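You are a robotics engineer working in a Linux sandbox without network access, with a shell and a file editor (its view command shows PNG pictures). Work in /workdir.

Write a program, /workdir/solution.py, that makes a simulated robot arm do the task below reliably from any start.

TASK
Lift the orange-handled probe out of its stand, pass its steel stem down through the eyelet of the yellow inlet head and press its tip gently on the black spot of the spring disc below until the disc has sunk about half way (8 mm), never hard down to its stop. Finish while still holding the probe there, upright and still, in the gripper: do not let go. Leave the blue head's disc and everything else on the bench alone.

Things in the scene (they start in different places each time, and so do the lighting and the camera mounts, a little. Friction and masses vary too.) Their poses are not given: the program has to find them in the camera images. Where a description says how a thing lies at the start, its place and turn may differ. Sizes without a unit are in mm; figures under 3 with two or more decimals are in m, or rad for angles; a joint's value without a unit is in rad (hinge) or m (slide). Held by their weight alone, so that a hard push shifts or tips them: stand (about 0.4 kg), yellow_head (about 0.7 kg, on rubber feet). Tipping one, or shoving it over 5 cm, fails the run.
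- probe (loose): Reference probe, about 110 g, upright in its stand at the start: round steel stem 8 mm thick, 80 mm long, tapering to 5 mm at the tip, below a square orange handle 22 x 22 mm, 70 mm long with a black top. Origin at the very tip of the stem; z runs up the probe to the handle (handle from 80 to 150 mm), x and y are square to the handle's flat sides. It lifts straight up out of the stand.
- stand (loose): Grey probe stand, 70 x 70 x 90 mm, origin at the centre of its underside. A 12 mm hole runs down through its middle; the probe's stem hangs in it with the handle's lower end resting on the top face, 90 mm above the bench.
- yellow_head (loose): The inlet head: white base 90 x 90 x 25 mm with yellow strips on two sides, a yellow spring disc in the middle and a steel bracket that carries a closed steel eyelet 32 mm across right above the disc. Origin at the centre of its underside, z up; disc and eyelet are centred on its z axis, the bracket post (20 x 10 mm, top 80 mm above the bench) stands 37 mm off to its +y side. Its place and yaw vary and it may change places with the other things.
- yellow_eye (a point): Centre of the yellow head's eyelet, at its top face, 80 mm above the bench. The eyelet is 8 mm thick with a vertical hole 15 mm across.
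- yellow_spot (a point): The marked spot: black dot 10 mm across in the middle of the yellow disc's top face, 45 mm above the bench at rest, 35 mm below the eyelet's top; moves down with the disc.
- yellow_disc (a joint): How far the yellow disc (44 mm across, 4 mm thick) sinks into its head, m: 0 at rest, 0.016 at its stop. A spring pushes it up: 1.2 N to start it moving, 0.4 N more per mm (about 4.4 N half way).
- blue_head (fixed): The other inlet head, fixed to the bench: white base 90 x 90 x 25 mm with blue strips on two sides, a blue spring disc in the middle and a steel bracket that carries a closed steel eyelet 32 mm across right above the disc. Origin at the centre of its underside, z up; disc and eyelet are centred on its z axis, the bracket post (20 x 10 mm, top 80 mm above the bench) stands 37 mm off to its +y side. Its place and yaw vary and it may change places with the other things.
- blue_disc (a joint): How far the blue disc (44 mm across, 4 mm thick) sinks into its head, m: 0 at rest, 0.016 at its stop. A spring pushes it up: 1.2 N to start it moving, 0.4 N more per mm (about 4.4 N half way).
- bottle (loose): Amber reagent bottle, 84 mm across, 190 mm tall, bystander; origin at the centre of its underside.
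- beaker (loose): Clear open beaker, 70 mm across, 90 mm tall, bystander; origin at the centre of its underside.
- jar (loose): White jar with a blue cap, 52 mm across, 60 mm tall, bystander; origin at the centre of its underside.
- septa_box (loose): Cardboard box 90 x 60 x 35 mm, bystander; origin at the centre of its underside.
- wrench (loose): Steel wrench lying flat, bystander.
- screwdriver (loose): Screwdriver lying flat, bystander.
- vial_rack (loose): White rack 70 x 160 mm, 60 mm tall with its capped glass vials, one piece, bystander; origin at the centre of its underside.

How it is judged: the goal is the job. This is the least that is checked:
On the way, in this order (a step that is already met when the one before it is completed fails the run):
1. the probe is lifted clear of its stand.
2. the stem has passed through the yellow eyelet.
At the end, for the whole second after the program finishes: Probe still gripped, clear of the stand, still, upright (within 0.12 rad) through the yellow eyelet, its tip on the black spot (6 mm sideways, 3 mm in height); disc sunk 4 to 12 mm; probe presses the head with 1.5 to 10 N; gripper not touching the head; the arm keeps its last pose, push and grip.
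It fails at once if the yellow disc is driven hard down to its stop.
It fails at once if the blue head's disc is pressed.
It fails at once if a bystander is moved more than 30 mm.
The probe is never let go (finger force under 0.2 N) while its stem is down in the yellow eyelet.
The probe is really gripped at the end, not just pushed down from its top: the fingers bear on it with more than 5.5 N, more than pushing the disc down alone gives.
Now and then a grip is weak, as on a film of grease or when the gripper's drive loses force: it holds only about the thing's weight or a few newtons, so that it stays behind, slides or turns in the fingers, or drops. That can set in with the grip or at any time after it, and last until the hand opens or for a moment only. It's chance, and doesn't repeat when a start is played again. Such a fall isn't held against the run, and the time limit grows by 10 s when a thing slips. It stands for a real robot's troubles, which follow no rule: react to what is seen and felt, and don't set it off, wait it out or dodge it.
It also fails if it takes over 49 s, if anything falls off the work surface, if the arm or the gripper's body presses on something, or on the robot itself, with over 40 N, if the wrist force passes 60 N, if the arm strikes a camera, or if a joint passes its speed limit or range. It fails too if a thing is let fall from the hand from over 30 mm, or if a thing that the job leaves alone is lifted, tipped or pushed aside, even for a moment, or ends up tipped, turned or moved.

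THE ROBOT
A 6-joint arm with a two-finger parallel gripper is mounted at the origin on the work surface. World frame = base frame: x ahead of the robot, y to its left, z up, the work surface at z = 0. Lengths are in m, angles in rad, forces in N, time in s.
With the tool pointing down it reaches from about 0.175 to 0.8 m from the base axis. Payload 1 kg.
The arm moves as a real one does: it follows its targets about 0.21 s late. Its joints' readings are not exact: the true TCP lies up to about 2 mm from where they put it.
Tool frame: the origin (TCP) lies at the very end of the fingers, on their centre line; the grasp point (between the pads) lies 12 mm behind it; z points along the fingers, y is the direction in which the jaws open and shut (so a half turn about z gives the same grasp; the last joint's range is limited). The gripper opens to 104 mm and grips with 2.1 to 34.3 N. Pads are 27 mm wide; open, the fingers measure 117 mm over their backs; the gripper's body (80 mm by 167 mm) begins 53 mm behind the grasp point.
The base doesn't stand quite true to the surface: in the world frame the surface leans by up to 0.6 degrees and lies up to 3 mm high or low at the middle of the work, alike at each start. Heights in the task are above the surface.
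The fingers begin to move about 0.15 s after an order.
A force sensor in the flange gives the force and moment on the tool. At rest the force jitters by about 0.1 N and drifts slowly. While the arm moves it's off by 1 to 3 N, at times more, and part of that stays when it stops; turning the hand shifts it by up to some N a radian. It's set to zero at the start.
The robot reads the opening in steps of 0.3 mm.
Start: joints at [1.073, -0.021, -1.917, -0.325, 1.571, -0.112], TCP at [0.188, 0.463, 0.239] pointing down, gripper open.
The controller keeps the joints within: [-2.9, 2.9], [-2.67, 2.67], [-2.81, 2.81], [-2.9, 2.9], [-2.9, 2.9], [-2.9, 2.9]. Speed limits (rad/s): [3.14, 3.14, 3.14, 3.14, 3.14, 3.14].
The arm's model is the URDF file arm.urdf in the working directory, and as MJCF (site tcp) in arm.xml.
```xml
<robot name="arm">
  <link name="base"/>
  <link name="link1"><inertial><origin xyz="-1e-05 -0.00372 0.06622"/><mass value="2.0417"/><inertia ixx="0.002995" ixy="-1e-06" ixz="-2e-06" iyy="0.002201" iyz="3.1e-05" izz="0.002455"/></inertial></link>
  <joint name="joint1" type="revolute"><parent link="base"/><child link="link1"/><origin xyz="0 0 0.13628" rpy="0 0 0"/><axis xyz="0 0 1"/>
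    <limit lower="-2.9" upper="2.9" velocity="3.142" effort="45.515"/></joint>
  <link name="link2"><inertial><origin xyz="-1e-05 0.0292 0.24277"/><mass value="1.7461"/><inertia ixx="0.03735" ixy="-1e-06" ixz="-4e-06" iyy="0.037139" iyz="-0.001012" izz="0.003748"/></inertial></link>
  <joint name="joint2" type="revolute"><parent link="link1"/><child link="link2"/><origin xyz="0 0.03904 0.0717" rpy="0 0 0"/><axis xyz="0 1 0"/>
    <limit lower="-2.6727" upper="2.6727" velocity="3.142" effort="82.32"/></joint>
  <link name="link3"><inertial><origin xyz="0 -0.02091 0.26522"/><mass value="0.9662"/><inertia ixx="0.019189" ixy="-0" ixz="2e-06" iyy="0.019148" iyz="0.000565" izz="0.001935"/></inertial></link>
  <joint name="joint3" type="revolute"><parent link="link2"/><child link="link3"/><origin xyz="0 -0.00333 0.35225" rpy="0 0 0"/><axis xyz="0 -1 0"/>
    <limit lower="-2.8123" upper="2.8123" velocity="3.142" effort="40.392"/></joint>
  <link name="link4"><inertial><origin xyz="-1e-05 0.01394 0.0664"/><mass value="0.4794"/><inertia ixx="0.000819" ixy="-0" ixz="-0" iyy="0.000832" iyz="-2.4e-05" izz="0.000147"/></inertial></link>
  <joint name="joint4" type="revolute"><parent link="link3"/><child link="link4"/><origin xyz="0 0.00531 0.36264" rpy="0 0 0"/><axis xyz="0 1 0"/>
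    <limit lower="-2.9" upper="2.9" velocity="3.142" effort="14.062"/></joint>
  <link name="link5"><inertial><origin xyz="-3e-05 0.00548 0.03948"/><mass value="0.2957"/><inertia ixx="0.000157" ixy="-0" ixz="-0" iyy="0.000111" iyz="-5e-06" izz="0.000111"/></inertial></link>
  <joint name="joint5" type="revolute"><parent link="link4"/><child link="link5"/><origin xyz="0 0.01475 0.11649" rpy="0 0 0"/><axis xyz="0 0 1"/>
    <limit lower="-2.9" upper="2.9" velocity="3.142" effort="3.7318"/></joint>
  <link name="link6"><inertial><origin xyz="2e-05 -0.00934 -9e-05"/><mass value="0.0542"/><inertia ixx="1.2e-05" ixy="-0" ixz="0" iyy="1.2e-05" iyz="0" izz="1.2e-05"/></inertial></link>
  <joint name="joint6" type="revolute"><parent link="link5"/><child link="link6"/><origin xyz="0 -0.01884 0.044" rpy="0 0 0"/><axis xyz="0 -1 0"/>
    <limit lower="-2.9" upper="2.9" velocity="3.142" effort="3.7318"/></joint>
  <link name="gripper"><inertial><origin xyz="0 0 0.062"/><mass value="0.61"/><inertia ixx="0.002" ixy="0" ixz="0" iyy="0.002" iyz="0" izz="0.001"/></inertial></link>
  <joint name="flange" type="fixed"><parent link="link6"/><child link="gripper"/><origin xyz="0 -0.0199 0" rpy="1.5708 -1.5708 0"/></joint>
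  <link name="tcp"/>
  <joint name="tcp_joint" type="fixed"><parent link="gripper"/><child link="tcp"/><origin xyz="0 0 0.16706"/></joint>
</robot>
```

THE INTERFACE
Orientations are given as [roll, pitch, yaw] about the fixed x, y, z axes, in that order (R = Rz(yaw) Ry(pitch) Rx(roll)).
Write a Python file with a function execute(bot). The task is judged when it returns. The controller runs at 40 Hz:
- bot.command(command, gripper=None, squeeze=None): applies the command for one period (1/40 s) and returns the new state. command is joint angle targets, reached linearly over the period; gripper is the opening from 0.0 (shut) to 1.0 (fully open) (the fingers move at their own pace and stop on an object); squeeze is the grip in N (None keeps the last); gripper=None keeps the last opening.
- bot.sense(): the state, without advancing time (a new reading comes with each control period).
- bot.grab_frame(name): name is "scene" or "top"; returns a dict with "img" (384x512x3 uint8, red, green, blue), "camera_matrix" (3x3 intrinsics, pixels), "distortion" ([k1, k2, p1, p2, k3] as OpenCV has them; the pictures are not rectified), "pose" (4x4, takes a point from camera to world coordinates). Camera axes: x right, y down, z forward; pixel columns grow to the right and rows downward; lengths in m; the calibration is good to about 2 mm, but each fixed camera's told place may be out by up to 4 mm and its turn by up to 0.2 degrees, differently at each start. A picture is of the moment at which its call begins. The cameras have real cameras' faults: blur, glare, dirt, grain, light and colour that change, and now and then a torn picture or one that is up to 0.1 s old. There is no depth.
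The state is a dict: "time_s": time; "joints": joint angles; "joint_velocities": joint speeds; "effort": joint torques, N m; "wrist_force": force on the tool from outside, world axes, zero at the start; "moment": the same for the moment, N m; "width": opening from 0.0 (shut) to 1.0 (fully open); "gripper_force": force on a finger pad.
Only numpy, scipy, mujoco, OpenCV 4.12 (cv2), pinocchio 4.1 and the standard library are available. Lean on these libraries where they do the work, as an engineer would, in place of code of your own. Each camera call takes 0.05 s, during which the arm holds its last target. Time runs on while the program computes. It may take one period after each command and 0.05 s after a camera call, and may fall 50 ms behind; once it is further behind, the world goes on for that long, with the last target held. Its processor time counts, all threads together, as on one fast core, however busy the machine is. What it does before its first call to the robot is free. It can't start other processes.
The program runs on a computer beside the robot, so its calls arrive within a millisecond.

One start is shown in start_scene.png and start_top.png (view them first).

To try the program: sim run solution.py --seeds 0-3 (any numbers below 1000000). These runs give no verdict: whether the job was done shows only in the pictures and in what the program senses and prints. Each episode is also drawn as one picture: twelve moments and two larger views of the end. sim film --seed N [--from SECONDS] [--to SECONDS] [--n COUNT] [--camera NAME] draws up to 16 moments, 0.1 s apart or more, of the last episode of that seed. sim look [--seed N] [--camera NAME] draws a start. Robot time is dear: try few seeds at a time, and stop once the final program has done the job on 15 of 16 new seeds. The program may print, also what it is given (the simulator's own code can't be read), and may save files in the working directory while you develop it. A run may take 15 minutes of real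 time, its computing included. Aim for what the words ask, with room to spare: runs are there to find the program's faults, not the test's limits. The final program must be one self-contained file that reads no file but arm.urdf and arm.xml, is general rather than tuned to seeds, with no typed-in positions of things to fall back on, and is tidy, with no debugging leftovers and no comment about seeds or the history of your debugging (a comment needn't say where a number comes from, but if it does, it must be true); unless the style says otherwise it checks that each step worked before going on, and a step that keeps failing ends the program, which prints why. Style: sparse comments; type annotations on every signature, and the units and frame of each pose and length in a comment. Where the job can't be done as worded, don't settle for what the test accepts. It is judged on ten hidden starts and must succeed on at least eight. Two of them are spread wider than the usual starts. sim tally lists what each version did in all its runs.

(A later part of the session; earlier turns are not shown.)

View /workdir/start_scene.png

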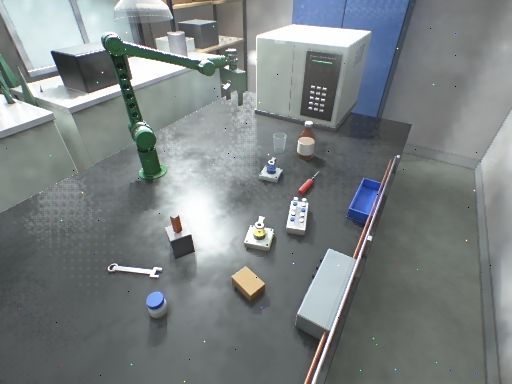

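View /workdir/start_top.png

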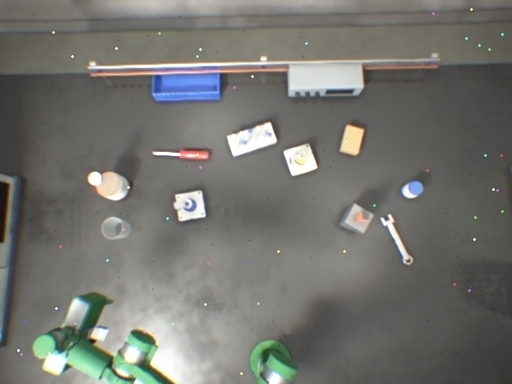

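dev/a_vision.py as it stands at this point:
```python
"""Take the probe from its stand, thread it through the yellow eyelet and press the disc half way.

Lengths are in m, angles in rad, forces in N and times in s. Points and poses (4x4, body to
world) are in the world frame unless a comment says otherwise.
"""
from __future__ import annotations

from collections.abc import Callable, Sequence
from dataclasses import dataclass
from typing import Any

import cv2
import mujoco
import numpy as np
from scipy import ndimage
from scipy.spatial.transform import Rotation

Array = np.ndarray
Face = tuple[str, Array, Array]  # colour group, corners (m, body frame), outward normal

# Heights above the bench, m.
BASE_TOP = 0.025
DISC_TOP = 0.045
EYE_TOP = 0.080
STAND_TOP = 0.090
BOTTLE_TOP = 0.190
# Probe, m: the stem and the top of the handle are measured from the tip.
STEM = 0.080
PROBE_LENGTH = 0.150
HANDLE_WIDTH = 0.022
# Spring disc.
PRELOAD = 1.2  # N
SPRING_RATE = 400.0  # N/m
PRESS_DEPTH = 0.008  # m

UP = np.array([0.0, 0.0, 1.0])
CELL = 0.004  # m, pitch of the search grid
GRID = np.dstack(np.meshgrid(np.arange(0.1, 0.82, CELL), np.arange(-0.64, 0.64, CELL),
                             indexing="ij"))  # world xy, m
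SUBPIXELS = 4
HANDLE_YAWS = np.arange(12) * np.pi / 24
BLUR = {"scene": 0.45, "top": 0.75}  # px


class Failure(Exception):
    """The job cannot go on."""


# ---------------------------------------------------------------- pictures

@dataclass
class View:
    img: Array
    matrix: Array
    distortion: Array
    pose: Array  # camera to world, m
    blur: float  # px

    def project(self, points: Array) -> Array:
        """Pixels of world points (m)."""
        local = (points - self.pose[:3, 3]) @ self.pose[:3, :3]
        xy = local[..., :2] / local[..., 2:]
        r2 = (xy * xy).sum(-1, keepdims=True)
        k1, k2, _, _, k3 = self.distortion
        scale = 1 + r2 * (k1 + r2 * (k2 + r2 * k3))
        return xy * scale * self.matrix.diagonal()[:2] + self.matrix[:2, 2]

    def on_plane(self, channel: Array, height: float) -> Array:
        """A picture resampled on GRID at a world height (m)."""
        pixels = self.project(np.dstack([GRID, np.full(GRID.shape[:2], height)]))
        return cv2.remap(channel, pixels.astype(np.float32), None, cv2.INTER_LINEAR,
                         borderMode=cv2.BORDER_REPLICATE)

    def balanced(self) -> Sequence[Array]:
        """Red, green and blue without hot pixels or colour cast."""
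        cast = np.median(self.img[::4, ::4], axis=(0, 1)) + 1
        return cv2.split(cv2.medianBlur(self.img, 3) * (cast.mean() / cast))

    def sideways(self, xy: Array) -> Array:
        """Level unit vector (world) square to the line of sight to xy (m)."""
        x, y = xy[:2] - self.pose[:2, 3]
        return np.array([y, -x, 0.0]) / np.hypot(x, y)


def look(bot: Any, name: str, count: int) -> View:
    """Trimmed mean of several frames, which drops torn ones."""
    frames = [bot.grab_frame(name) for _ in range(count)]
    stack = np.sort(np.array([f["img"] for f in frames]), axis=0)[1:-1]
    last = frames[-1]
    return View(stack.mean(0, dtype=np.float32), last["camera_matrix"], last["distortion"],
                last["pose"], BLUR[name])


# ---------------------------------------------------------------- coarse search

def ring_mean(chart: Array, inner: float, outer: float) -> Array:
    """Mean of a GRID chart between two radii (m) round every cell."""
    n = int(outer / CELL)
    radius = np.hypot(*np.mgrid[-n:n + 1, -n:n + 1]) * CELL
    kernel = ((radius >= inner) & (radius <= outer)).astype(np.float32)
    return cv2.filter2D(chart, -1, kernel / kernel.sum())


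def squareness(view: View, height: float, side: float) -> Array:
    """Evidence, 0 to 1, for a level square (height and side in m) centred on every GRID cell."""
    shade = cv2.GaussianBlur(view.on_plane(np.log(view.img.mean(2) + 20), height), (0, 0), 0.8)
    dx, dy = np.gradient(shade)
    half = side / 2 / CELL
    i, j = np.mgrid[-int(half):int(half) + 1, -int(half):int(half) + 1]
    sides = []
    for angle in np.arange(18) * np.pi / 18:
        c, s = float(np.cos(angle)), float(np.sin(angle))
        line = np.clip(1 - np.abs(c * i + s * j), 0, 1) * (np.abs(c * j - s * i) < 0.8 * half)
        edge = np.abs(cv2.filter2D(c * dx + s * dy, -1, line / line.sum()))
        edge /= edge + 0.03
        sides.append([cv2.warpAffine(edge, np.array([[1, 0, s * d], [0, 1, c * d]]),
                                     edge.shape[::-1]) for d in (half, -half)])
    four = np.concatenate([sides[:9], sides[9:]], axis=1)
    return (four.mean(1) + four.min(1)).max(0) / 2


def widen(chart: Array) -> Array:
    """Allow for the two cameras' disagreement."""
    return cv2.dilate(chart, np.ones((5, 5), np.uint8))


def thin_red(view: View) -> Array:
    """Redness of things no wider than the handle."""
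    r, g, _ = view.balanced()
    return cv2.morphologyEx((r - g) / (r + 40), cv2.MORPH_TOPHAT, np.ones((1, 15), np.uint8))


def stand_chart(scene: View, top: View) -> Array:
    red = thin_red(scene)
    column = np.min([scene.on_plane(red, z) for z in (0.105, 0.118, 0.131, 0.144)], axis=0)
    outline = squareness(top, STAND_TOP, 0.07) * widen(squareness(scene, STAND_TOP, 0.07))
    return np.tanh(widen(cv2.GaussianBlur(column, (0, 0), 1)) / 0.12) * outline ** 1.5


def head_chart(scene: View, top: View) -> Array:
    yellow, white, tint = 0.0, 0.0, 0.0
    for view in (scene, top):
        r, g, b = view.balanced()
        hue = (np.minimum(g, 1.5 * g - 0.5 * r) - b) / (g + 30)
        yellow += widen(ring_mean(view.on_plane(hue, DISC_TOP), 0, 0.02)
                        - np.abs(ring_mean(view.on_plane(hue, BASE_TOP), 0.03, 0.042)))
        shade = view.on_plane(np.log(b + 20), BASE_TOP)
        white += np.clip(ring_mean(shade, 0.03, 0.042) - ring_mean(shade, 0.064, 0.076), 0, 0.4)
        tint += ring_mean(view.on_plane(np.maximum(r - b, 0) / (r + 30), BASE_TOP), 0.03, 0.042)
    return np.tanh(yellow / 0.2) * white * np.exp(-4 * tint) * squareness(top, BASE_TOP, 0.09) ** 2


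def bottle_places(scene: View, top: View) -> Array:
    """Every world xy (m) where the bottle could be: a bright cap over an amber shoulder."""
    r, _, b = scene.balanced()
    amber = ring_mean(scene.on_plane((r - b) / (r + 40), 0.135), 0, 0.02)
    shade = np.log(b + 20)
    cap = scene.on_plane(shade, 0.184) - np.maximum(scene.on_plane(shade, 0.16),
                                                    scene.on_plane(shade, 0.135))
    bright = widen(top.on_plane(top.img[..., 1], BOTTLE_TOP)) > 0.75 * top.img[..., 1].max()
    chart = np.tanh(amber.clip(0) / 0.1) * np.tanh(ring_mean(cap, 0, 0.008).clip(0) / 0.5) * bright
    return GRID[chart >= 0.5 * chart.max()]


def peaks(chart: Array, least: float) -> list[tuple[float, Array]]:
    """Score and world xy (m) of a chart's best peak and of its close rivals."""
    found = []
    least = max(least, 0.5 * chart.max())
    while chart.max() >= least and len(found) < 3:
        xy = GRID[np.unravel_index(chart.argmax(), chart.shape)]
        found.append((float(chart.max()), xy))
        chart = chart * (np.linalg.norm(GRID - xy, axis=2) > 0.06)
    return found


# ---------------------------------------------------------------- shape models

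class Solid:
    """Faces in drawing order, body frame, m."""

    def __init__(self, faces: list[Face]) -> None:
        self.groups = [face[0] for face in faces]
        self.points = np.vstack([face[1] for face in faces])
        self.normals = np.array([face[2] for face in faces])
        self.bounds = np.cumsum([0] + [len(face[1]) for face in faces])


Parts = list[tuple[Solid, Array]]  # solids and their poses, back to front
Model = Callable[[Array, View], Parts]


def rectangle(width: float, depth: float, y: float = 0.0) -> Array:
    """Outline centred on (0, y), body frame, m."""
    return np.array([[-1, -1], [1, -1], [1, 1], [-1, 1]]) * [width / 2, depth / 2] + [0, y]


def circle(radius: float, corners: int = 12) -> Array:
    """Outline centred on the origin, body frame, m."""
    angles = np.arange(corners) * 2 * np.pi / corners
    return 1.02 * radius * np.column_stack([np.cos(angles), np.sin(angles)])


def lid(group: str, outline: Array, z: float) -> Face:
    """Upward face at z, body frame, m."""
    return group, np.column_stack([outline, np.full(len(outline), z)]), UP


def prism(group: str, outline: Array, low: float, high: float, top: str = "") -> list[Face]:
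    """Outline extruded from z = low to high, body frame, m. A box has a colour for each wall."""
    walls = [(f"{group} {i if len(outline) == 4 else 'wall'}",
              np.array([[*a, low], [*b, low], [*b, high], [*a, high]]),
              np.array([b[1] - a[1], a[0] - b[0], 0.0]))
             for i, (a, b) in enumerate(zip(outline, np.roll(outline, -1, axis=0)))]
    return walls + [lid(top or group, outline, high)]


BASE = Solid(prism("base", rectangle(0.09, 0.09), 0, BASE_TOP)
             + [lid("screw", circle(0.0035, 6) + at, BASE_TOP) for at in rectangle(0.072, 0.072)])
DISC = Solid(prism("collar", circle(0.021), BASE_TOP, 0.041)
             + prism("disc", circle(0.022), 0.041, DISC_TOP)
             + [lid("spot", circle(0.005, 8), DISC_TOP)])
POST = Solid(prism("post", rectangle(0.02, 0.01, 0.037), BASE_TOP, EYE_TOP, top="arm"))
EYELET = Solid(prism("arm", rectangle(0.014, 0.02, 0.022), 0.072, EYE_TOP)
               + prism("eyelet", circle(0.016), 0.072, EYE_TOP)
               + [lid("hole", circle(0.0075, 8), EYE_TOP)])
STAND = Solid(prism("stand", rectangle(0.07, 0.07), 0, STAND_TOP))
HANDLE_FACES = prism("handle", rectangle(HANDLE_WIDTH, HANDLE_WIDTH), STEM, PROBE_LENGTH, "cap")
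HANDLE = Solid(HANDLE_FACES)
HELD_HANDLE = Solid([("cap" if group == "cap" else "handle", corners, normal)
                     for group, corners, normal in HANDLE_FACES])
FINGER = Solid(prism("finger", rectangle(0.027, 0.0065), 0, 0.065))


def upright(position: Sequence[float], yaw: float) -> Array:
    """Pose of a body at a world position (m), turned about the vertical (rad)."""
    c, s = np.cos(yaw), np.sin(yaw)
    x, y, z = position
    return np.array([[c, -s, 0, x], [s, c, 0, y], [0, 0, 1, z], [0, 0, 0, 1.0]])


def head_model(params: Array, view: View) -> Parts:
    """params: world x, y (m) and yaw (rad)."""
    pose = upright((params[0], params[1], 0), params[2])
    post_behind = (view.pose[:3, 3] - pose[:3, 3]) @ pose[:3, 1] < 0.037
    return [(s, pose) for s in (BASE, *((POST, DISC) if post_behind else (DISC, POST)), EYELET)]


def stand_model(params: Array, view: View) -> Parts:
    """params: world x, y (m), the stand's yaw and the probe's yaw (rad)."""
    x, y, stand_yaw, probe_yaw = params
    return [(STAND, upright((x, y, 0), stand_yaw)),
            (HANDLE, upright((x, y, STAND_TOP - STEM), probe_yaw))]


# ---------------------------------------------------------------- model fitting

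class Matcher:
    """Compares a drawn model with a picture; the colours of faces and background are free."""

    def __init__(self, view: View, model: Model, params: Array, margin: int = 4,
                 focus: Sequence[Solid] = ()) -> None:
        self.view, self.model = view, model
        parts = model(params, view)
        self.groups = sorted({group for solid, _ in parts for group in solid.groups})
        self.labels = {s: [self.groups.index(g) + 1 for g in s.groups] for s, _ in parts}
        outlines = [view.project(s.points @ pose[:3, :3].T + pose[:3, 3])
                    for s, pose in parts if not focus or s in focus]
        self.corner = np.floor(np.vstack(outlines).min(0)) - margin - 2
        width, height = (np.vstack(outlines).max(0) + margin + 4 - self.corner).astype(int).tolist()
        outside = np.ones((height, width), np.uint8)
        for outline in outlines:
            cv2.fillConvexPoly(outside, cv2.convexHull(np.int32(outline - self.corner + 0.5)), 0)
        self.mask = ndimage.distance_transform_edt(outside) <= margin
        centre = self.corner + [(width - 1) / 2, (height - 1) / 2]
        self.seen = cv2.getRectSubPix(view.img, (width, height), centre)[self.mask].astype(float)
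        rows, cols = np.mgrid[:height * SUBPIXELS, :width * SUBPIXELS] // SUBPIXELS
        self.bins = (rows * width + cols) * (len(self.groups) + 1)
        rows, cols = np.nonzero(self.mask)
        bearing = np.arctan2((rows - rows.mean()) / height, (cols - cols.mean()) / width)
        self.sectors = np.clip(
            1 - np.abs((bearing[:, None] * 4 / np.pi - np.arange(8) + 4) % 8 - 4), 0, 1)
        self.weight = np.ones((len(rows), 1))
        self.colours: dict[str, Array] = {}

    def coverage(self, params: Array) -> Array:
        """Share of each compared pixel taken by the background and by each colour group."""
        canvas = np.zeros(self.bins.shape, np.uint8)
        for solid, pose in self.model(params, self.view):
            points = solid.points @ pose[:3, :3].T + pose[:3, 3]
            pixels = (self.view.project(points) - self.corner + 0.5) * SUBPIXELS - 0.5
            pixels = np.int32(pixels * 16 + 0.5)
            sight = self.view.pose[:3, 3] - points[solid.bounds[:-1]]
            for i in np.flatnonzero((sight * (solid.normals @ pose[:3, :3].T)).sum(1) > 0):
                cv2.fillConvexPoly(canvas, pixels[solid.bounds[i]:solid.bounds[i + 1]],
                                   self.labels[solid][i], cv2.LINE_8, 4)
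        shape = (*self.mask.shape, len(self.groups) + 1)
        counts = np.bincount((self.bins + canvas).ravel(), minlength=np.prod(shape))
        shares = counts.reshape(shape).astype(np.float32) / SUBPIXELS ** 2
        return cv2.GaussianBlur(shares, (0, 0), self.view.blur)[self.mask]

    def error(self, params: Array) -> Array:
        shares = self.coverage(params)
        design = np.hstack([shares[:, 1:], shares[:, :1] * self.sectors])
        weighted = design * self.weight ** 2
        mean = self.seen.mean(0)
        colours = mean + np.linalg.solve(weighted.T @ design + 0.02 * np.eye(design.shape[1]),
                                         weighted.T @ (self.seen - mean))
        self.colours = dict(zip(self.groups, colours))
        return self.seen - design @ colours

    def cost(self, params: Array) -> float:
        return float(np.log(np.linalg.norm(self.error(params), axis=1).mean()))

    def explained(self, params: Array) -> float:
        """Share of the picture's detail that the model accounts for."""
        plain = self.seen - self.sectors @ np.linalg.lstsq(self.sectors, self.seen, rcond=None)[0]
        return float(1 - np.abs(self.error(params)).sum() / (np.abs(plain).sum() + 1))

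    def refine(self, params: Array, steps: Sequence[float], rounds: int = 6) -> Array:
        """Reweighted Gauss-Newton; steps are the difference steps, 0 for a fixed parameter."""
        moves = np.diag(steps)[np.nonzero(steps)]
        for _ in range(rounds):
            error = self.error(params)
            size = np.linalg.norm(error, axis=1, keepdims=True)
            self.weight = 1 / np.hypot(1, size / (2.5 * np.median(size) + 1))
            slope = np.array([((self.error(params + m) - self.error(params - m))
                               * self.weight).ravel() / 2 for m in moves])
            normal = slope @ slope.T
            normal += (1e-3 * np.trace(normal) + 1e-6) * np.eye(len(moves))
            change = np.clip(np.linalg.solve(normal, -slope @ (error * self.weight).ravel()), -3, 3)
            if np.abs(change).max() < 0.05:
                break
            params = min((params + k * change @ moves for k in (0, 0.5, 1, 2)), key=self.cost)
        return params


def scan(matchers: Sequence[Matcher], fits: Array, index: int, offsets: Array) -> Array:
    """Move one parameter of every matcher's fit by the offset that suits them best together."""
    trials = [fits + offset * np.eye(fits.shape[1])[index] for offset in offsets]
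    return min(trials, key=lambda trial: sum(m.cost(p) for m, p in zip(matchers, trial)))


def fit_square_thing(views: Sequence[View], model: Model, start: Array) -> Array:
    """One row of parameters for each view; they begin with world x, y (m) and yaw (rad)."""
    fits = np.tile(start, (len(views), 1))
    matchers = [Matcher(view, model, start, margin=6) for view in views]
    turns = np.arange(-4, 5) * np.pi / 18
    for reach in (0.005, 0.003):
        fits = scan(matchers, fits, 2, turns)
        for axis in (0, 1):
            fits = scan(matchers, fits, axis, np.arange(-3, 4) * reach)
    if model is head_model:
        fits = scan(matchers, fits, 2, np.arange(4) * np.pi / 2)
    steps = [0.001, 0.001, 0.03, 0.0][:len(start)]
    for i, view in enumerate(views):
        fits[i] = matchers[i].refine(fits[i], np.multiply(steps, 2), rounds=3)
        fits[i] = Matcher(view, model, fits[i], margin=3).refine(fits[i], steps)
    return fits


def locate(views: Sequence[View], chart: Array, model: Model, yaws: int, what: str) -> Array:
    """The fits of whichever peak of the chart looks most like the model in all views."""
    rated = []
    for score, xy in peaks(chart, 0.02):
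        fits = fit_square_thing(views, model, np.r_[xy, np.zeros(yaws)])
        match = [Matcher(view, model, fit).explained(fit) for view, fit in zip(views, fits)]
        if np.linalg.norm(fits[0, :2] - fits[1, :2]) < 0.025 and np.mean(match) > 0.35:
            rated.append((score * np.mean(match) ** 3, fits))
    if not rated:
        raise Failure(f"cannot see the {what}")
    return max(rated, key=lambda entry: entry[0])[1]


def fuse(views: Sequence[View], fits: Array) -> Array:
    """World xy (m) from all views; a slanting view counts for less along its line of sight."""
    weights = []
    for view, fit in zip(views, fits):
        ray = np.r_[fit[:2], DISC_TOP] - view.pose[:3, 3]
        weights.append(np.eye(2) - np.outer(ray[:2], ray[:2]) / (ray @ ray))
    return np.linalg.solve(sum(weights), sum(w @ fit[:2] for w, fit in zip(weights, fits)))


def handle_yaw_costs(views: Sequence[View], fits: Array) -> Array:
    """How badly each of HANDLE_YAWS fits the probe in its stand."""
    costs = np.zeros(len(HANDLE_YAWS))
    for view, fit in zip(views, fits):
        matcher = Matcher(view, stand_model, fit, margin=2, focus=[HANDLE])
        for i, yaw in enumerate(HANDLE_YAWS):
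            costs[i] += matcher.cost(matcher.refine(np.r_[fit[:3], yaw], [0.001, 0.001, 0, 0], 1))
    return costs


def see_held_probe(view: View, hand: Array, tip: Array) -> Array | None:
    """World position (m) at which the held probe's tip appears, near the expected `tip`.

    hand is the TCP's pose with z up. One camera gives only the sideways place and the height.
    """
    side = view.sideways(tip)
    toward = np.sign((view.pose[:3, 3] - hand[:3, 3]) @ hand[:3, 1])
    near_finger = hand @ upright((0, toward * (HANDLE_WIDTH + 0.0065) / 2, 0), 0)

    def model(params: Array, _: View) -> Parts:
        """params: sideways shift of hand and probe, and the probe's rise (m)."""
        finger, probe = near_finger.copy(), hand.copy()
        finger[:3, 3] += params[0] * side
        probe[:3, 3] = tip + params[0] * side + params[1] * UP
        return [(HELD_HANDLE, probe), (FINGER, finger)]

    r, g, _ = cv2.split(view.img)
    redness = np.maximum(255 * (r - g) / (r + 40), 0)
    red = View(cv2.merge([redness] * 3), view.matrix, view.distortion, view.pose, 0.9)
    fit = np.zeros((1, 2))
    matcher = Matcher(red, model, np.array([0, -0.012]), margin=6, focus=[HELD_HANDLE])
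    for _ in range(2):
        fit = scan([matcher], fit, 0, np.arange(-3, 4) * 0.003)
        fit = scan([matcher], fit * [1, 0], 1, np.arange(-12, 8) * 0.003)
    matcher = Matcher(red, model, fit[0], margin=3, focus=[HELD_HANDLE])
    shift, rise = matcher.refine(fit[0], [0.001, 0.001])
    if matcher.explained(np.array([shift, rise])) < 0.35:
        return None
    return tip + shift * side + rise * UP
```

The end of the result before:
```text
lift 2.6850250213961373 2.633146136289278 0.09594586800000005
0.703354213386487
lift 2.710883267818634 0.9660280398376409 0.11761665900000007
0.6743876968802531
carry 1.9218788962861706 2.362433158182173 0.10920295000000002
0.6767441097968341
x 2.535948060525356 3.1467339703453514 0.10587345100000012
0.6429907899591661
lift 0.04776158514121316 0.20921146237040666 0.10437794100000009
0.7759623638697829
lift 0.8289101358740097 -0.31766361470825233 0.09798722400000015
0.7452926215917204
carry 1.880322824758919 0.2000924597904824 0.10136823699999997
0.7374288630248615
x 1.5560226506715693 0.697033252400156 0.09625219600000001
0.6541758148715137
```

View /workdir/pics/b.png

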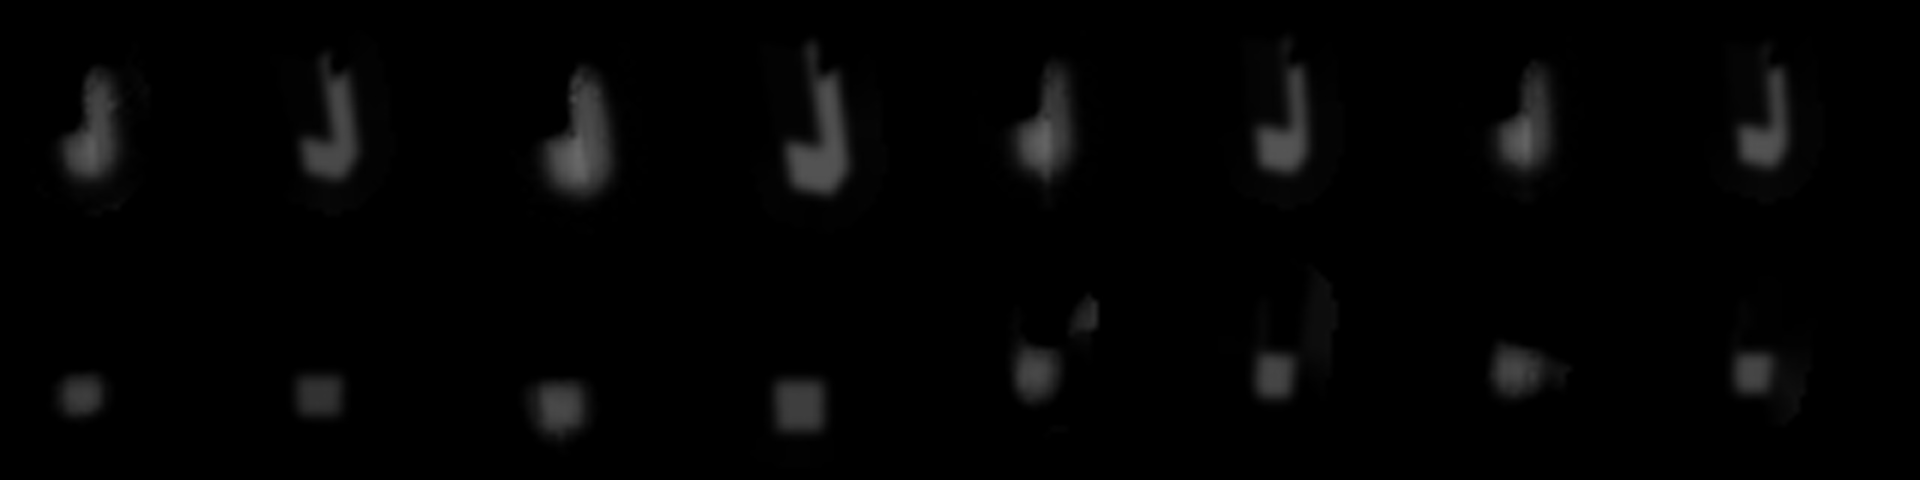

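```bash
cd /workdir; sed -i 's/view.pose, 0.9)/view.pose, 1.2)/; s/np.arange(-12, 8) \* 0.003/np.arange(-12, 10) * 0.003/' dev/a_vision.py
cat > dev/b_control.py <<'E'


# ---------------------------------------------------------------- the arm

PERIOD = 0.025  # s
FULL_OPENING = 0.104  # m
OPENING = 0.052  # m, clears the handle at any yaw and stays within the stand's outline
SQUEEZE = 32.0  # N
FLANGE_TO_TCP = 0.167  # m


class Slip(Exception):
    """The grip on the probe is not what it should be."""


class Arm:
    """Cartesian control with the tool pointing down; yaw is the heading of the tool's x axis."""

    def __init__(self, bot: Any) -> None:
        self.model = mujoco.MjModel.from_xml_path("arm.xml")
        self.data = mujoco.MjData(self.model)
        self.bot = bot
        self.states = [bot.sense()]
        self.joints = np.array(self.states[0]["joints"])
        self.target, turn = self.forward(self.joints)  # commanded TCP, world, m
        self.yaw = float(np.arctan2(turn[1, 0], turn[0, 0]))
        self.holding = False

    def forward(self, joints: Array) -> tuple[Array, Array]:
        """TCP position (m) and rotation in the world frame."""
        self.data.qpos[:] = joints
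        mujoco.mj_kinematics(self.model, self.data)
        mujoco.mj_comPos(self.model, self.data)
        return self.data.site_xpos[0].copy(), self.data.site_xmat[0].reshape(3, 3).copy()

    def inverse(self, position: Array, yaw: float, joints: Array) -> Array:
        """Joints near the given ones for a TCP position (world, m) and yaw (rad)."""
        goal = Rotation.from_euler("xyz", [np.pi, 0, yaw]).as_matrix()
        jacobian = np.zeros((6, 6))
        for _ in range(40):
            here, turn = self.forward(joints)
            error = np.r_[position - here, Rotation.from_matrix(goal @ turn.T).as_rotvec()]
            if np.abs(error).max() < 1e-5:
                break
            mujoco.mj_jacSite(self.model, self.data, jacobian[:3], jacobian[3:], 0)
            joints = joints + jacobian.T @ np.linalg.solve(
                jacobian @ jacobian.T + 1e-5 * np.eye(6), error)
        if np.abs(error).max() > 1e-3 or np.any(np.abs(joints) > self.model.jnt_range[:, 1] - 0.03):
            raise Failure(f"cannot reach {position.round(3)}")
        return joints

    def mean(self, key: str, count: int = 8) -> Array:
        return np.mean([state[key] for state in self.states[-count:]], axis=0)

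    def position(self) -> Array:
        """Measured TCP position, world, m."""
        return self.forward(self.states[-1]["joints"])[0]

    def width(self) -> float:
        """Measured opening, m."""
        return self.states[-1]["width"] * FULL_OPENING

    def step(self, position: Array | None = None, **hand: float) -> None:
        """One control period towards a TCP position (world, m)."""
        if position is not None:
            self.joints = self.inverse(position, self.yaw, self.joints)
            self.target = position
        self.states.append(self.bot.command(self.joints, **hand))
        if self.holding and self.width() < HANDLE_WIDTH - 0.006:
            self.holding = False
            raise Slip("the probe has left the fingers")

    def wait(self, seconds: float) -> None:
        for _ in range(round(seconds / PERIOD)):
            self.step()

    def settle(self, within: float = 0.0006) -> None:
        """Wait until the TCP is within a distance (m) of its target."""
        for _ in range(40):
            self.step()
            if np.linalg.norm(self.position() - self.target) < within:
                return

    def move(self, goal: Array, yaw: float | None = None, push: float = 1.0) -> None:
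        """Straight line to a TCP position (world, m) and yaw (rad); push is in m/s^2."""
        start, first = self.target, self.yaw
        turn = 0.0 if yaw is None else yaw - first
        path = [self.joints]
        for share in np.arange(1, 7) / 6:
            path.append(self.inverse(start + share * (goal - start), first + share * turn, path[-1]))
        # The quintic peaks at 1.875 times the mean speed and accelerates at 5.8 length / time^2.
        seconds = max(0.2, np.sqrt(5.8 * np.linalg.norm(goal - start) / push),
                      1.875 * 6 * np.abs(np.diff(path, axis=0)).max() / 2.0)
        for u in np.linspace(0, 1, int(seconds / PERIOD) + 2)[1:]:
            share = u ** 3 * (10 - 15 * u + 6 * u * u)
            self.yaw = first + share * turn
            self.step(start + share * (goal - start))

    def move_to_height(self, z: float, push: float = 1.0) -> None:
        """Straight up or down to a TCP height (world, m); push is in m/s^2."""
        self.move(np.r_[self.target[:2], z], push=push)

    def open(self, opening: float = OPENING) -> None:
        """Open the fingers to a width (m)."""
        self.holding = False
        self.step(gripper=opening / FULL_OPENING)
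        for _ in range(40):
            self.step()
            if abs(self.width() - opening) < 0.002:
                return
        raise Failure("the gripper does not open")

    def close(self) -> None:
        self.step(gripper=0.0, squeeze=SQUEEZE)
        self.wait(0.3)
        for _ in range(40):
            self.step()
            if np.ptp([state["width"] for state in self.states[-6:]]) * FULL_OPENING < 0.0004:
                return


class Touch:
    """Contact at the probe's tip, against the wrist readings at the time of making."""

    def __init__(self, arm: Arm, reach: float) -> None:
        """reach: from the TCP down to the tip, m."""
        self.arm, self.lever = arm, FLANGE_TO_TCP + reach
        self.force, self.moment = arm.mean("wrist_force")[2], arm.mean("moment")

    def upward(self, count: int = 3) -> float:
        return float(self.arm.mean("wrist_force", count)[2] - self.force)

    def give_way(self) -> Array:
        """A level step (world, m) that eases any sideways push; the moment shows it best."""
        moment = self.arm.mean("moment", 2) - self.moment
        push = np.array([-moment[1], moment[0], 0.0]) / self.lever
        size = np.linalg.norm(push)
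        return push / (size + 1e-9) * np.clip(size - 0.2, 0, 3) * 0.003 * PERIOD

    def lower(self, z: float, speed: float, limit: float) -> bool:
        """Sink to a TCP height (world, m) at speed (m/s); True if a force limit (N) stops it."""
        arm = self.arm
        while arm.target[2] > z + 1e-6:
            arm.step(arm.target + self.give_way() - min(speed * PERIOD, arm.target[2] - z) * UP)
            if self.upward() > limit:
                return True
        return False

    def rest(self, seconds: float) -> None:
        for _ in range(round(seconds / PERIOD)):
            self.arm.step(self.arm.target + self.give_way())


# ---------------------------------------------------------------- the job

SEATED_TIP = STAND_TOP - STEM  # m above the bench, with the probe in its stand
DEEP_GRIP, HIGH_GRIP = 0.110, 0.122  # m from the tip up to the TCP; the high one clears the bottle
TRAVEL_HEIGHT = 0.23  # m, world z of the empty hand's TCP
HOVER = 0.013  # m, of the tip above a hole, more than its height is in doubt
FIRM_GRIP = 12.0  # N


def search_pattern(pitch: float, along: Array) -> list[Array]:
    """Hexagonal world xy offsets (m), nearest first, favouring the direction `along`."""
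    axes = np.array([along, [-along[1], along[0]]])
    cells = [pitch * np.array([i + j / 2, j * np.sqrt(3) / 2])
             for i in range(-2, 3) for j in range(-2, 3) if abs(i + j) <= 2]
    return [cell @ axes for cell in sorted(cells, key=lambda c: np.hypot(c[0], 1.4 * c[1]))]


class Job:
    def __init__(self, bot: Any) -> None:
        self.bot = bot
        self.arm = Arm(bot)
        self.home = self.arm.target, self.arm.yaw
        self.reach = DEEP_GRIP  # m from the TCP down to the tip
        self.seen_rise = 0.0  # m by which the camera sees the tip above where it is
        self.in_stand = True
        self.survey()

    def say(self, text: str) -> None:
        print(f"{self.bot.sense()['time_s']:5.1f} s  {text}")

    def survey(self) -> None:
        """Find things on the bench; the places kept are world xy, m."""
        for tries_left in (1, 0):
            views = self.scene, top = look(self.bot, "scene", 5), look(self.bot, "top", 5)
            try:
                head = locate(views, head_chart(*views), head_model, 1, "yellow head")
                stand = locate(views, stand_chart(*views), stand_model, 2, "probe in its stand")
                break
            except Failure:
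                if not tries_left:
                    raise
        self.eye, self.eye_in_scene = fuse(views, head), head[0, :2]
        self.stand = fuse(views, stand)
        self.yaw_costs = handle_yaw_costs(views, stand)
        bottle = bottle_places(self.scene, top)
        bottle = bottle[np.linalg.norm(bottle - self.stand, axis=1) > 0.06]
        route = np.linspace(self.stand, self.eye, 30)
        gaps = np.linalg.norm(bottle[:, None] - route, axis=2) if len(bottle) else np.zeros((1, 1))
        self.grip_height = HIGH_GRIP if gaps[:, 0].min() < 0.13 else DEEP_GRIP
        self.carry_height = (BOTTLE_TOP if gaps.min() < 0.055 else STAND_TOP) + 0.03  # of the tip
        self.say(f"probe at {self.stand.round(3)}, eyelet at {self.eye.round(3)}")

    def tip_height(self) -> float:
        """Of the held probe above the bench, m."""
        return float(self.arm.position()[2] - self.reach)

    def yaw_cost(self, yaw: float) -> float:
        return float(np.interp(yaw, HANDLE_YAWS, self.yaw_costs, period=np.pi / 2))

    def approach(self) -> None:
        """Bring the open hand over the probe, its jaws as near along the camera's view as fits."""
        side = self.scene.sideways((self.stand + self.eye) / 2)
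        wanted = np.arctan2(side[1], side[0])
        yaw = wanted + wrap(HANDLE_YAWS[self.yaw_costs.argmin()] - wanted, np.pi / 2)
        self.arm.step(gripper=OPENING / FULL_OPENING)
        self.arm.move(np.r_[self.stand, TRAVEL_HEIGHT],
                      self.arm.yaw + wrap(yaw - self.arm.yaw, np.pi), push=2.0)

    def grasp(self) -> None:
        """Grip the handle on its flats; a wider grip tells how far it is turned."""
        arm = self.arm
        arm.move(np.r_[self.stand, SEATED_TIP + PROBE_LENGTH + 0.012])
        arm.settle(0.002)
        if Touch(arm, 0.0).lower(SEATED_TIP + self.grip_height, 0.06, 6.0):
            arm.move_to_height(TRAVEL_HEIGHT)
            raise Slip("the fingers met something on the way down")
        arm.settle()
        way, last = 0.0, np.inf
        for _ in range(5):
            arm.close()
            if arm.width() < HANDLE_WIDTH - 0.003:
                raise Slip("the fingers closed on nothing")
            if arm.width() < HANDLE_WIDTH + 0.001:
                break
            askew = np.arcsin(min(arm.width() / HANDLE_WIDTH / np.sqrt(2), 1)) - np.pi / 4
            self.say(f"the handle is {askew:.2f} rad askew")
            if not way:
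                way = np.sign(self.yaw_cost(arm.yaw - askew) - self.yaw_cost(arm.yaw + askew)) or 1
            elif askew > last:
                way = -way
            last = askew
            arm.open(0.042)
            arm.move(arm.target, arm.yaw + way * min(askew, 0.6))
            arm.wait(0.15)
        else:
            raise Failure("cannot get the jaws square on the handle")
        arm.holding = True
        self.reach = arm.position()[2] - SEATED_TIP
        seen = self.look_at_tip()
        self.seen_rise = 0.0 if seen is None else float(np.clip(seen[2], -0.008, 0.008))

    def look_at_tip(self) -> Array | None:
        """From where the tip should be to where the scene camera sees it, world, m."""
        view = look(self.bot, "scene", 3)
        hand = self.arm.position()
        tip = hand - self.reach * UP
        seen = see_held_probe(view, upright(hand, self.arm.yaw), tip)
        return None if seen is None else seen - tip

    def follow_slide(self) -> Array | None:
        """Look at the tip, and correct the reach if the probe has slid in the fingers."""
        seen = self.look_at_tip()
        if seen is not None and abs(seen[2] - self.seen_rise) > 0.004:
            self.reach -= seen[2] - self.seen_rise
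            self.say(f"the probe has slid {1e3 * (seen[2] - self.seen_rise):+.0f} mm in the fingers")
        return seen

    def check_grip(self) -> None:
        force = self.arm.mean("gripper_force", 4)
        if force < FIRM_GRIP:
            raise Slip(f"the fingers press with only {force:.1f} N")

    def lift(self) -> None:
        """Draw the probe out, checking that it comes along while the stand can still catch it."""
        arm, reach = self.arm, self.reach
        self.check_grip()
        arm.move_to_height(reach + SEATED_TIP + 0.04, push=0.4)
        arm.settle(0.002)
        self.follow_slide()
        if self.reach != reach:
            raise Slip("the probe stays behind")
        self.check_grip()
        arm.move_to_height(reach + self.carry_height, push=0.7)
        self.stand = arm.target[:2]
        self.in_stand = False
        self.say("lifted")

    def carry_to(self, xy: Array) -> None:
        """Take the probe over the things on the bench to a world xy (m)."""
        arm = self.arm
        if arm.target[2] < self.reach + self.carry_height - 0.002:
            arm.move_to_height(self.reach + self.carry_height, push=0.7)
        arm.settle(0.01)
        arm.move(np.r_[xy, arm.target[2]])
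        if arm.target[2] > self.reach + STAND_TOP + 0.04:
            arm.move_to_height(self.reach + STAND_TOP + 0.03)
        arm.settle(0.001)

    def thread(self, aim: Array, rim: float, pitch: float) -> Touch:
        """Put the tip into a hole near aim (world xy, m) whose rim is at a height (m).

        Where the tip lands on the rim it hops on by pitch (m).
        """
        arm = self.arm
        side = self.scene.sideways(aim)
        hover = HOVER
        for offset in search_pattern(pitch, np.array([-side[1], side[0]])):
            arm.move(np.r_[aim + offset, rim + hover + self.reach])
            arm.settle()
            arm.wait(0.1)
            touch = Touch(arm, self.reach)
            if not touch.lower(rim - hover - 0.003 + self.reach, 0.018, 2.0):
                return touch
            met = arm.position()[2]
            arm.step(np.r_[arm.target[:2], met + 0.005])
            arm.wait(0.2)
            self.follow_slide()
            if met - self.reach < rim - 0.02:
                return touch
            rim, hover = met - self.reach + 0.001, 0.005
            self.say(f"the tip met the rim {1e3 * rim:.0f} mm up")
        raise Failure("cannot find the hole")

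    def insert(self) -> Touch:
        self.carry_to(self.eye)
        seen = self.follow_slide()
        self.check_grip()
        aim = self.eye
        if seen is not None:
            side = self.scene.sideways(self.eye)[:2]
            miss = (self.eye_in_scene - self.arm.position()[:2] - seen[:2]) @ side
            aim = aim + 0.8 * np.clip(miss, -0.012, 0.012) * side
            self.say(f"over the eyelet, {1e3 * miss:+.1f} mm to its side")
        touch = self.thread(aim, EYE_TOP, 0.007)
        self.eye = self.arm.target[:2]
        self.say("through the eyelet")
        return touch

    def press(self, touch: Touch) -> None:
        """Sink the disc, reading its depth from the spring's force."""
        arm = self.arm
        if not touch.lower(DISC_TOP + HOVER + self.reach, 0.018, 2.0):
            touch.force = arm.mean("wrist_force", 24)[2]
            if not touch.lower(DISC_TOP - HOVER - 0.003 + self.reach, 0.012, 2.0):
                raise Slip("the probe does not bear on the disc")
        expected = None
        for _ in range(5):
            touch.rest(0.8)
            self.check_grip()
            depth = (touch.upward(14) - PRELOAD) / SPRING_RATE
            self.say(f"disc sunk {1e3 * depth:.1f} mm, tip {1e3 * self.tip_height():.1f} mm up")
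            if abs(depth - PRESS_DEPTH) < 0.0013:
                return
            if expected is not None and depth < expected - 0.0025:
                break
            expected = depth + np.clip(PRESS_DEPTH - depth, -0.004, 0.004)
            arm.move_to_height(arm.target[2] - (expected - depth), push=0.2)
        raise Slip("the probe gives way in the fingers")

    def put_back(self) -> None:
        """Seat the probe in its stand, the one place where it may be let go."""
        arm = self.arm
        if not self.in_stand:
            arm.move_to_height(max(arm.target[2], self.reach + EYE_TOP + 0.03), push=0.3)
            arm.settle(0.002)
            self.follow_slide()
            self.carry_to(self.stand)
            self.follow_slide()
            self.thread(self.stand, STAND_TOP, 0.005)
            self.in_stand = True
        touch = Touch(arm, self.reach)
        if not touch.lower(SEATED_TIP + self.reach + 0.008, 0.06, 4.0):
            touch.lower(SEATED_TIP + self.reach - 0.003, 0.02, 2.5)
        arm.settle(0.002)
        self.stand = arm.target[:2]

    def recover(self) -> None:
        arm = self.arm
        if arm.holding:
            try:
                self.put_back()
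                arm.open()
                return
            except Slip as slip:
                self.say(str(slip))
        arm.open()
        arm.move_to_height(max(arm.target[2], TRAVEL_HEIGHT))
        arm.move(*self.home, push=2.0)
        arm.settle(0.01)
        self.survey()
        self.in_stand = True
        self.approach()

    def run(self) -> None:
        self.approach()
        for _ in range(4):
            try:
                self.grasp()
                self.lift()
                self.press(self.insert())
                self.say("done")
                return
            except Slip as slip:
                self.say(str(slip))
                self.recover()
        raise Failure("the grip keeps failing")


def wrap(angle: float, period: float) -> float:
    return (angle + period / 2) % period - period / 2


def execute(bot: Any) -> None:
    cv2.setNumThreads(1)
    try:
        Job(bot).run()
    except Failure as failure:
        print(f"stopped: {failure}")
E
cat > dev/c_log.py <<'E'


import pickle, time
_execute = execute
class Rec:
    def __init__(s,b):s.b=b;s.log=[];s.fr=[]
    def sense(s):return s.b.sense()
    def command(s,q,**k):
        r=s.b.command(q,**k);s.log.append((np.array(q),r));return r
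    def grab_frame(s,n):
        f=s.b.grab_frame(n);s.fr.append((n,s.b.sense()['time_s'],f));return f
def execute(bot):
    r=Rec(bot)
    try:
        _execute(r)
        if r.log:
            for _ in range(20):r.command(r.log[-1][0])
            for _ in range(3):r.grab_frame('scene')
    finally:
        f='data/log_%d.pkl'%time.time_ns();pickle.dump((r.log,r.fr),open(f,'wb'));print(f)
E
cat > dev/run.sh <<'E'
cd /workdir; cat dev/a_vision.py dev/b_control.py > solution.py; cat solution.py dev/c_log.py > dev/logged.py
sim run dev/logged.py --seeds $1 | tee dev/last.log | grep -v -e printed: -e data/log
python3 - <<'P'
import re,os
for blk in re.split(r'(?m)^(?=seed \d+:)',open('dev/last.log').read())[1:]:
    m=re.search(r'data/log_\d+.pkl',blk)
    if m:os.rename(m[0],'data/L%s.pkl'%re.match(r'seed (\d+)',blk)[1])
P
E
bash dev/run.sh 15-20
```

```text
seed 15: ran (19.19 s, 1.59 s of it while the program computed)
  peaks (forces smoothed over 0.04 s; joint_speed as a share of its limit): {'wrist_N': 3.18, 'joint_speed': 0.56}
      2.1 s  probe at [ 0.606 -0.219], eyelet at [0.581 0.289]
      8.7 s  lifted
     10.9 s  over the eyelet, -0.5 mm to its side
     13.4 s  through the eyelet
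     16.1 s  disc sunk 5.1 mm, tip 39.8 mm up
     17.2 s  disc sunk 8.9 mm, tip 36.2 mm up
     17.2 s  done
seed 16: ran (20.27 s, 1.34 s of it while the program computed)
  peaks (forces smoothed over 0.04 s; joint_speed as a share of its limit): {'wrist_N': 3.06, 'joint_speed': 0.38}
      1.7 s  probe at [0.573 0.347], eyelet at [ 0.509 -0.088]
      5.2 s  the handle is 0.09 rad askew
      6.3 s  the handle is 0.15 rad askew
      9.4 s  lifted
     11.6 s  the probe has slid -5 mm in the fingers
     11.6 s  over the eyelet, -2.7 mm to its side
     14.1 s  through the eyelet
     17.3 s  disc sunk 6.1 mm, tip 33.9 mm up
     18.3 s  disc sunk 8.4 mm, tip 31.9 mm up
     18.3 s  done
seed 17: ran (19.19 s, 1.67 s of it while the program computed)
  peaks (forces smoothed over 0.04 s; joint_speed as a share of its limit): {'wrist_N': 3.79, 'joint_speed': 0.58}
      2.1 s  probe at [ 0.544 -0.241], eyelet at [0.605 0.189]
      8.8 s  lifted
     10.9 s  over the eyelet, -0.7 mm to its side
     13.4 s  through the eyelet
     16.2 s  disc sunk 6.6 mm, tip 38.6 mm up
     17.2 s  disc sunk 8.9 mm, tip 36.2 mm up
     17.2 s  done
seed 18: ran (19.58 s, 2.06 s of it while the program computed)
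  peaks (forces smoothed over 0.04 s; joint_speed as a share of its limit): {'wrist_N': 3.4, 'joint_speed': 0.6}
      2.4 s  probe at [ 0.404 -0.183], eyelet at [0.607 0.334]
      9.0 s  lifted
     11.3 s  over the eyelet, -1.6 mm to its side
     13.9 s  through the eyelet
     16.5 s  disc sunk 6.3 mm, tip 40.7 mm up
     17.5 s  disc sunk 8.5 mm, tip 38.4 mm up
     17.5 s  done
seed 19: ran (18.1 s, 0.82 s of it while the program computed)
  peaks (forces smoothed over 0.04 s; joint_speed as a share of its limit): {'wrist_N': 3.18, 'joint_speed': 0.55}
      1.3 s  probe at [0.48  0.023], eyelet at [0.402 0.2  ]
      5.2 s  the handle is 0.06 rad askew
      8.3 s  lifted
      9.8 s  over the eyelet, +0.9 mm to its side
     12.3 s  through the eyelet
     15.1 s  disc sunk 5.1 mm, tip 39.4 mm up
     16.1 s  disc sunk 8.0 mm, tip 36.3 mm up
     16.1 s  done
seed 20: ran (19.35 s, 1.12 s of it while the program computed)
  peaks (forces smoothed over 0.04 s; joint_speed as a share of its limit): {'wrist_N': 2.82, 'joint_speed': 0.6}
      1.6 s  probe at [ 0.432 -0.383], eyelet at [0.624 0.187]
      8.9 s  lifted
     11.2 s  over the eyelet, -0.2 mm to its side
     13.8 s  through the eyelet
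     16.3 s  disc sunk 5.7 mm, tip 41.8 mm up
     17.4 s  disc sunk 7.1 mm, tip 38.8 mm up
     17.4 s  done
seed 15 drawn, picture: /workdir/pics/film_32_15.png
seed 16 drawn, picture: /workdir/pics/film_32_16.png
seed 17 drawn, picture: /workdir/pics/film_32_17.png
seed 18 drawn, picture: /workdir/pics/film_32_18.png
seed 19 drawn, picture: /workdir/pics/film_32_19.png
seed 20 drawn, picture: /workdir/pics/film_32_20.png
6 run
```

View /workdir/pics/film_32_16.png

```bash
cd /workdir; bash dev/run.sh 24-33
```

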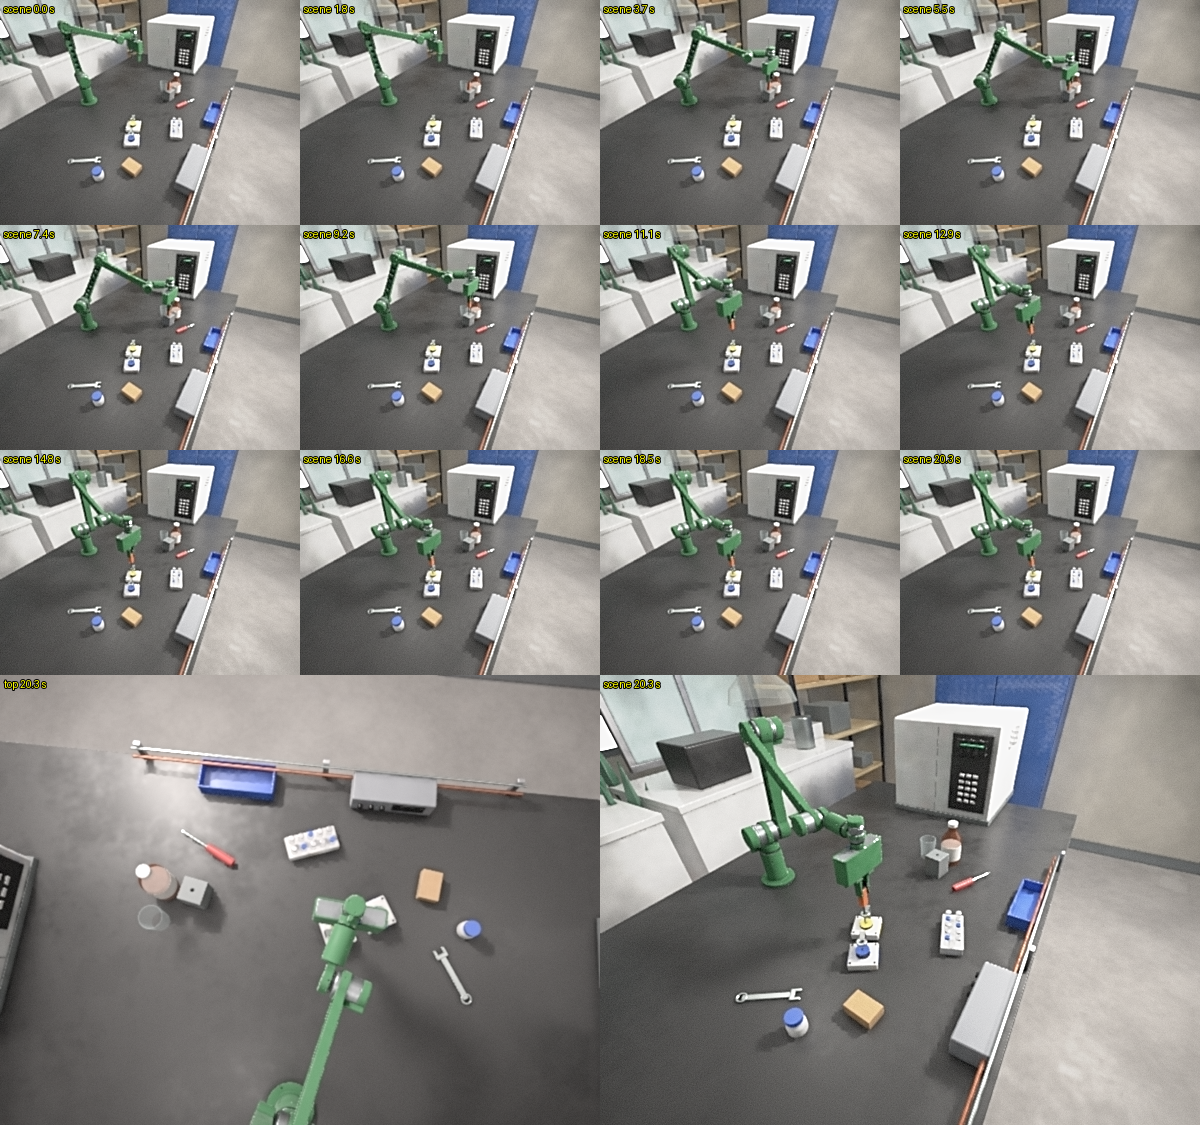

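```text
seed 24: ran (19.45 s, 1.75 s of it while the program computed)
  peaks (forces smoothed over 0.04 s; joint_speed as a share of its limit): {'wrist_N': 3.81, 'joint_speed': 0.59}
      2.2 s  probe at [ 0.44  -0.366], eyelet at [0.473 0.093]
      9.4 s  lifted
     11.6 s  over the eyelet, +2.1 mm to its side
     14.2 s  through the eyelet
     16.4 s  disc sunk 4.5 mm, tip 45.5 mm up
     17.5 s  disc sunk 8.5 mm, tip 41.6 mm up
     17.5 s  done
seed 25: ran (18.84 s, 1.64 s of it while the program computed)
  peaks (forces smoothed over 0.04 s; joint_speed as a share of its limit): {'wrist_N': 3.49, 'joint_speed': 0.38}
      2.1 s  probe at [0.565 0.232], eyelet at [0.497 0.065]
      5.8 s  the handle is 0.06 rad askew
      9.0 s  lifted
     10.5 s  over the eyelet, -4.2 mm to its side
     13.0 s  through the eyelet
     15.7 s  disc sunk 4.2 mm, tip 39.7 mm up
     16.9 s  disc sunk 7.4 mm, tip 35.6 mm up
     16.9 s  done
seed 26: ran (17.86 s, 1.46 s of it while the program computed)
  peaks (forces smoothed over 0.04 s; joint_speed as a share of its limit): {'wrist_N': 3.47, 'joint_speed': 0.53}
      1.8 s  probe at [0.614 0.002], eyelet at [0.606 0.26 ]
      7.7 s  lifted
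      9.5 s  over the eyelet, +0.2 mm to its side
     12.0 s  through the eyelet
     14.8 s  disc sunk 4.9 mm, tip 38.8 mm up
     15.9 s  disc sunk 8.5 mm, tip 35.5 mm up
     15.9 s  done
seed 27: ran (3.19 s, 0.89 s of it while the program computed)
  peaks (forces smoothed over 0.04 s; joint_speed as a share of its limit): {'wrist_N': 0.01, 'joint_speed': 0.0}
    stopped: cannot see the yellow head
seed 28: ran (18.31 s, 1.78 s of it while the program computed)
  peaks (forces smoothed over 0.04 s; joint_speed as a share of its limit): {'wrist_N': 3.42, 'joint_speed': 0.48}
      2.2 s  probe at [0.501 0.099], eyelet at [0.589 0.41 ]
      8.0 s  lifted
      9.9 s  over the eyelet, +2.1 mm to its side
     12.5 s  through the eyelet
     15.2 s  disc sunk 5.3 mm, tip 39.4 mm up
     16.3 s  disc sunk 7.8 mm, tip 36.6 mm up
     16.3 s  done
seed 29: ran (21.57 s, 1.52 s of it while the program computed)
  peaks (forces smoothed over 0.04 s; joint_speed as a share of its limit): {'wrist_N': 3.68, 'joint_speed': 0.62}
      1.9 s  probe at [ 0.347 -0.263], eyelet at [0.59  0.047]
      9.0 s  lifted
     11.0 s  over the eyelet, +0.0 mm to its side
     13.9 s  through the eyelet
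     16.5 s  disc sunk 5.3 mm, tip 41.6 mm up
     17.6 s  disc sunk 9.4 mm, tip 38.1 mm up
     18.6 s  disc sunk 6.5 mm, tip 39.4 mm up
     19.6 s  disc sunk 8.9 mm, tip 38.7 mm up
     19.6 s  done
seed 30: ran (18.86 s, 1.48 s of it while the program computed)
  peaks (forces smoothed over 0.04 s; joint_speed as a share of its limit): {'wrist_N': 3.36, 'joint_speed': 0.41}
      1.9 s  probe at [0.561 0.367], eyelet at [ 0.457 -0.362]
      7.4 s  lifted
     10.5 s  over the eyelet, -2.5 mm to its side
     13.0 s  through the eyelet
     15.7 s  disc sunk 2.9 mm, tip 40.4 mm up
     16.8 s  disc sunk 7.9 mm, tip 35.9 mm up
     16.8 s  done
seed 31: ran (19.0 s, 1.52 s of it while the program computed)
  peaks (forces smoothed over 0.04 s; joint_speed as a share of its limit): {'wrist_N': 3.9, 'joint_speed': 0.45}
      2.0 s  probe at [0.577 0.135], eyelet at [ 0.614 -0.052]
      5.8 s  the handle is 0.09 rad askew
      8.9 s  lifted
     10.6 s  over the eyelet, -0.9 mm to its side
     13.2 s  through the eyelet
     16.0 s  disc sunk 5.9 mm, tip 38.2 mm up
     17.1 s  disc sunk 8.7 mm, tip 35.8 mm up
     17.1 s  done
seed 32: ran (19.76 s, 1.31 s of it while the program computed)
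  peaks (forces smoothed over 0.04 s; joint_speed as a share of its limit): {'wrist_N': 3.69, 'joint_speed': 0.6}
      1.8 s  probe at [ 0.424 -0.138], eyelet at [0.633 0.264]
      8.6 s  lifted
     11.6 s  over the eyelet, +1.0 mm to its side
     14.1 s  through the eyelet
     16.7 s  disc sunk 5.5 mm, tip 41.0 mm up
     17.8 s  disc sunk 7.9 mm, tip 37.6 mm up
     17.8 s  done
seed 33: ran (18.68 s, 1.53 s of it while the program computed)
  peaks (forces smoothed over 0.04 s; joint_speed as a share of its limit): {'wrist_N': 3.55, 'joint_speed': 0.39}
      2.0 s  probe at [0.368 0.218], eyelet at [ 0.598 -0.019]
      5.5 s  the handle is 0.16 rad askew
      8.7 s  lifted
     10.6 s  over the eyelet, -0.6 mm to its side
     13.1 s  through the eyelet
     15.7 s  disc sunk 6.4 mm, tip 40.9 mm up
     16.7 s  disc sunk 8.4 mm, tip 38.8 mm up
     16.7 s  done
seed 24 drawn, picture: /workdir/pics/film_42_24.png
seed 25 drawn, picture: /workdir/pics/film_42_25.png
seed 26 drawn, picture: /workdir/pics/film_42_26.png
seed 28 drawn, picture: /workdir/pics/film_42_28.png
seed 29 drawn, picture: /workdir/pics/film_42_29.png
seed 30 drawn, picture: /workdir/pics/film_42_30.png
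seed 31 drawn, picture: /workdir/pics/film_42_31.png
seed 32 drawn, picture: /workdir/pics/film_42_32.png
seed 33 drawn, picture: /workdir/pics/film_42_33.png
10 run
```

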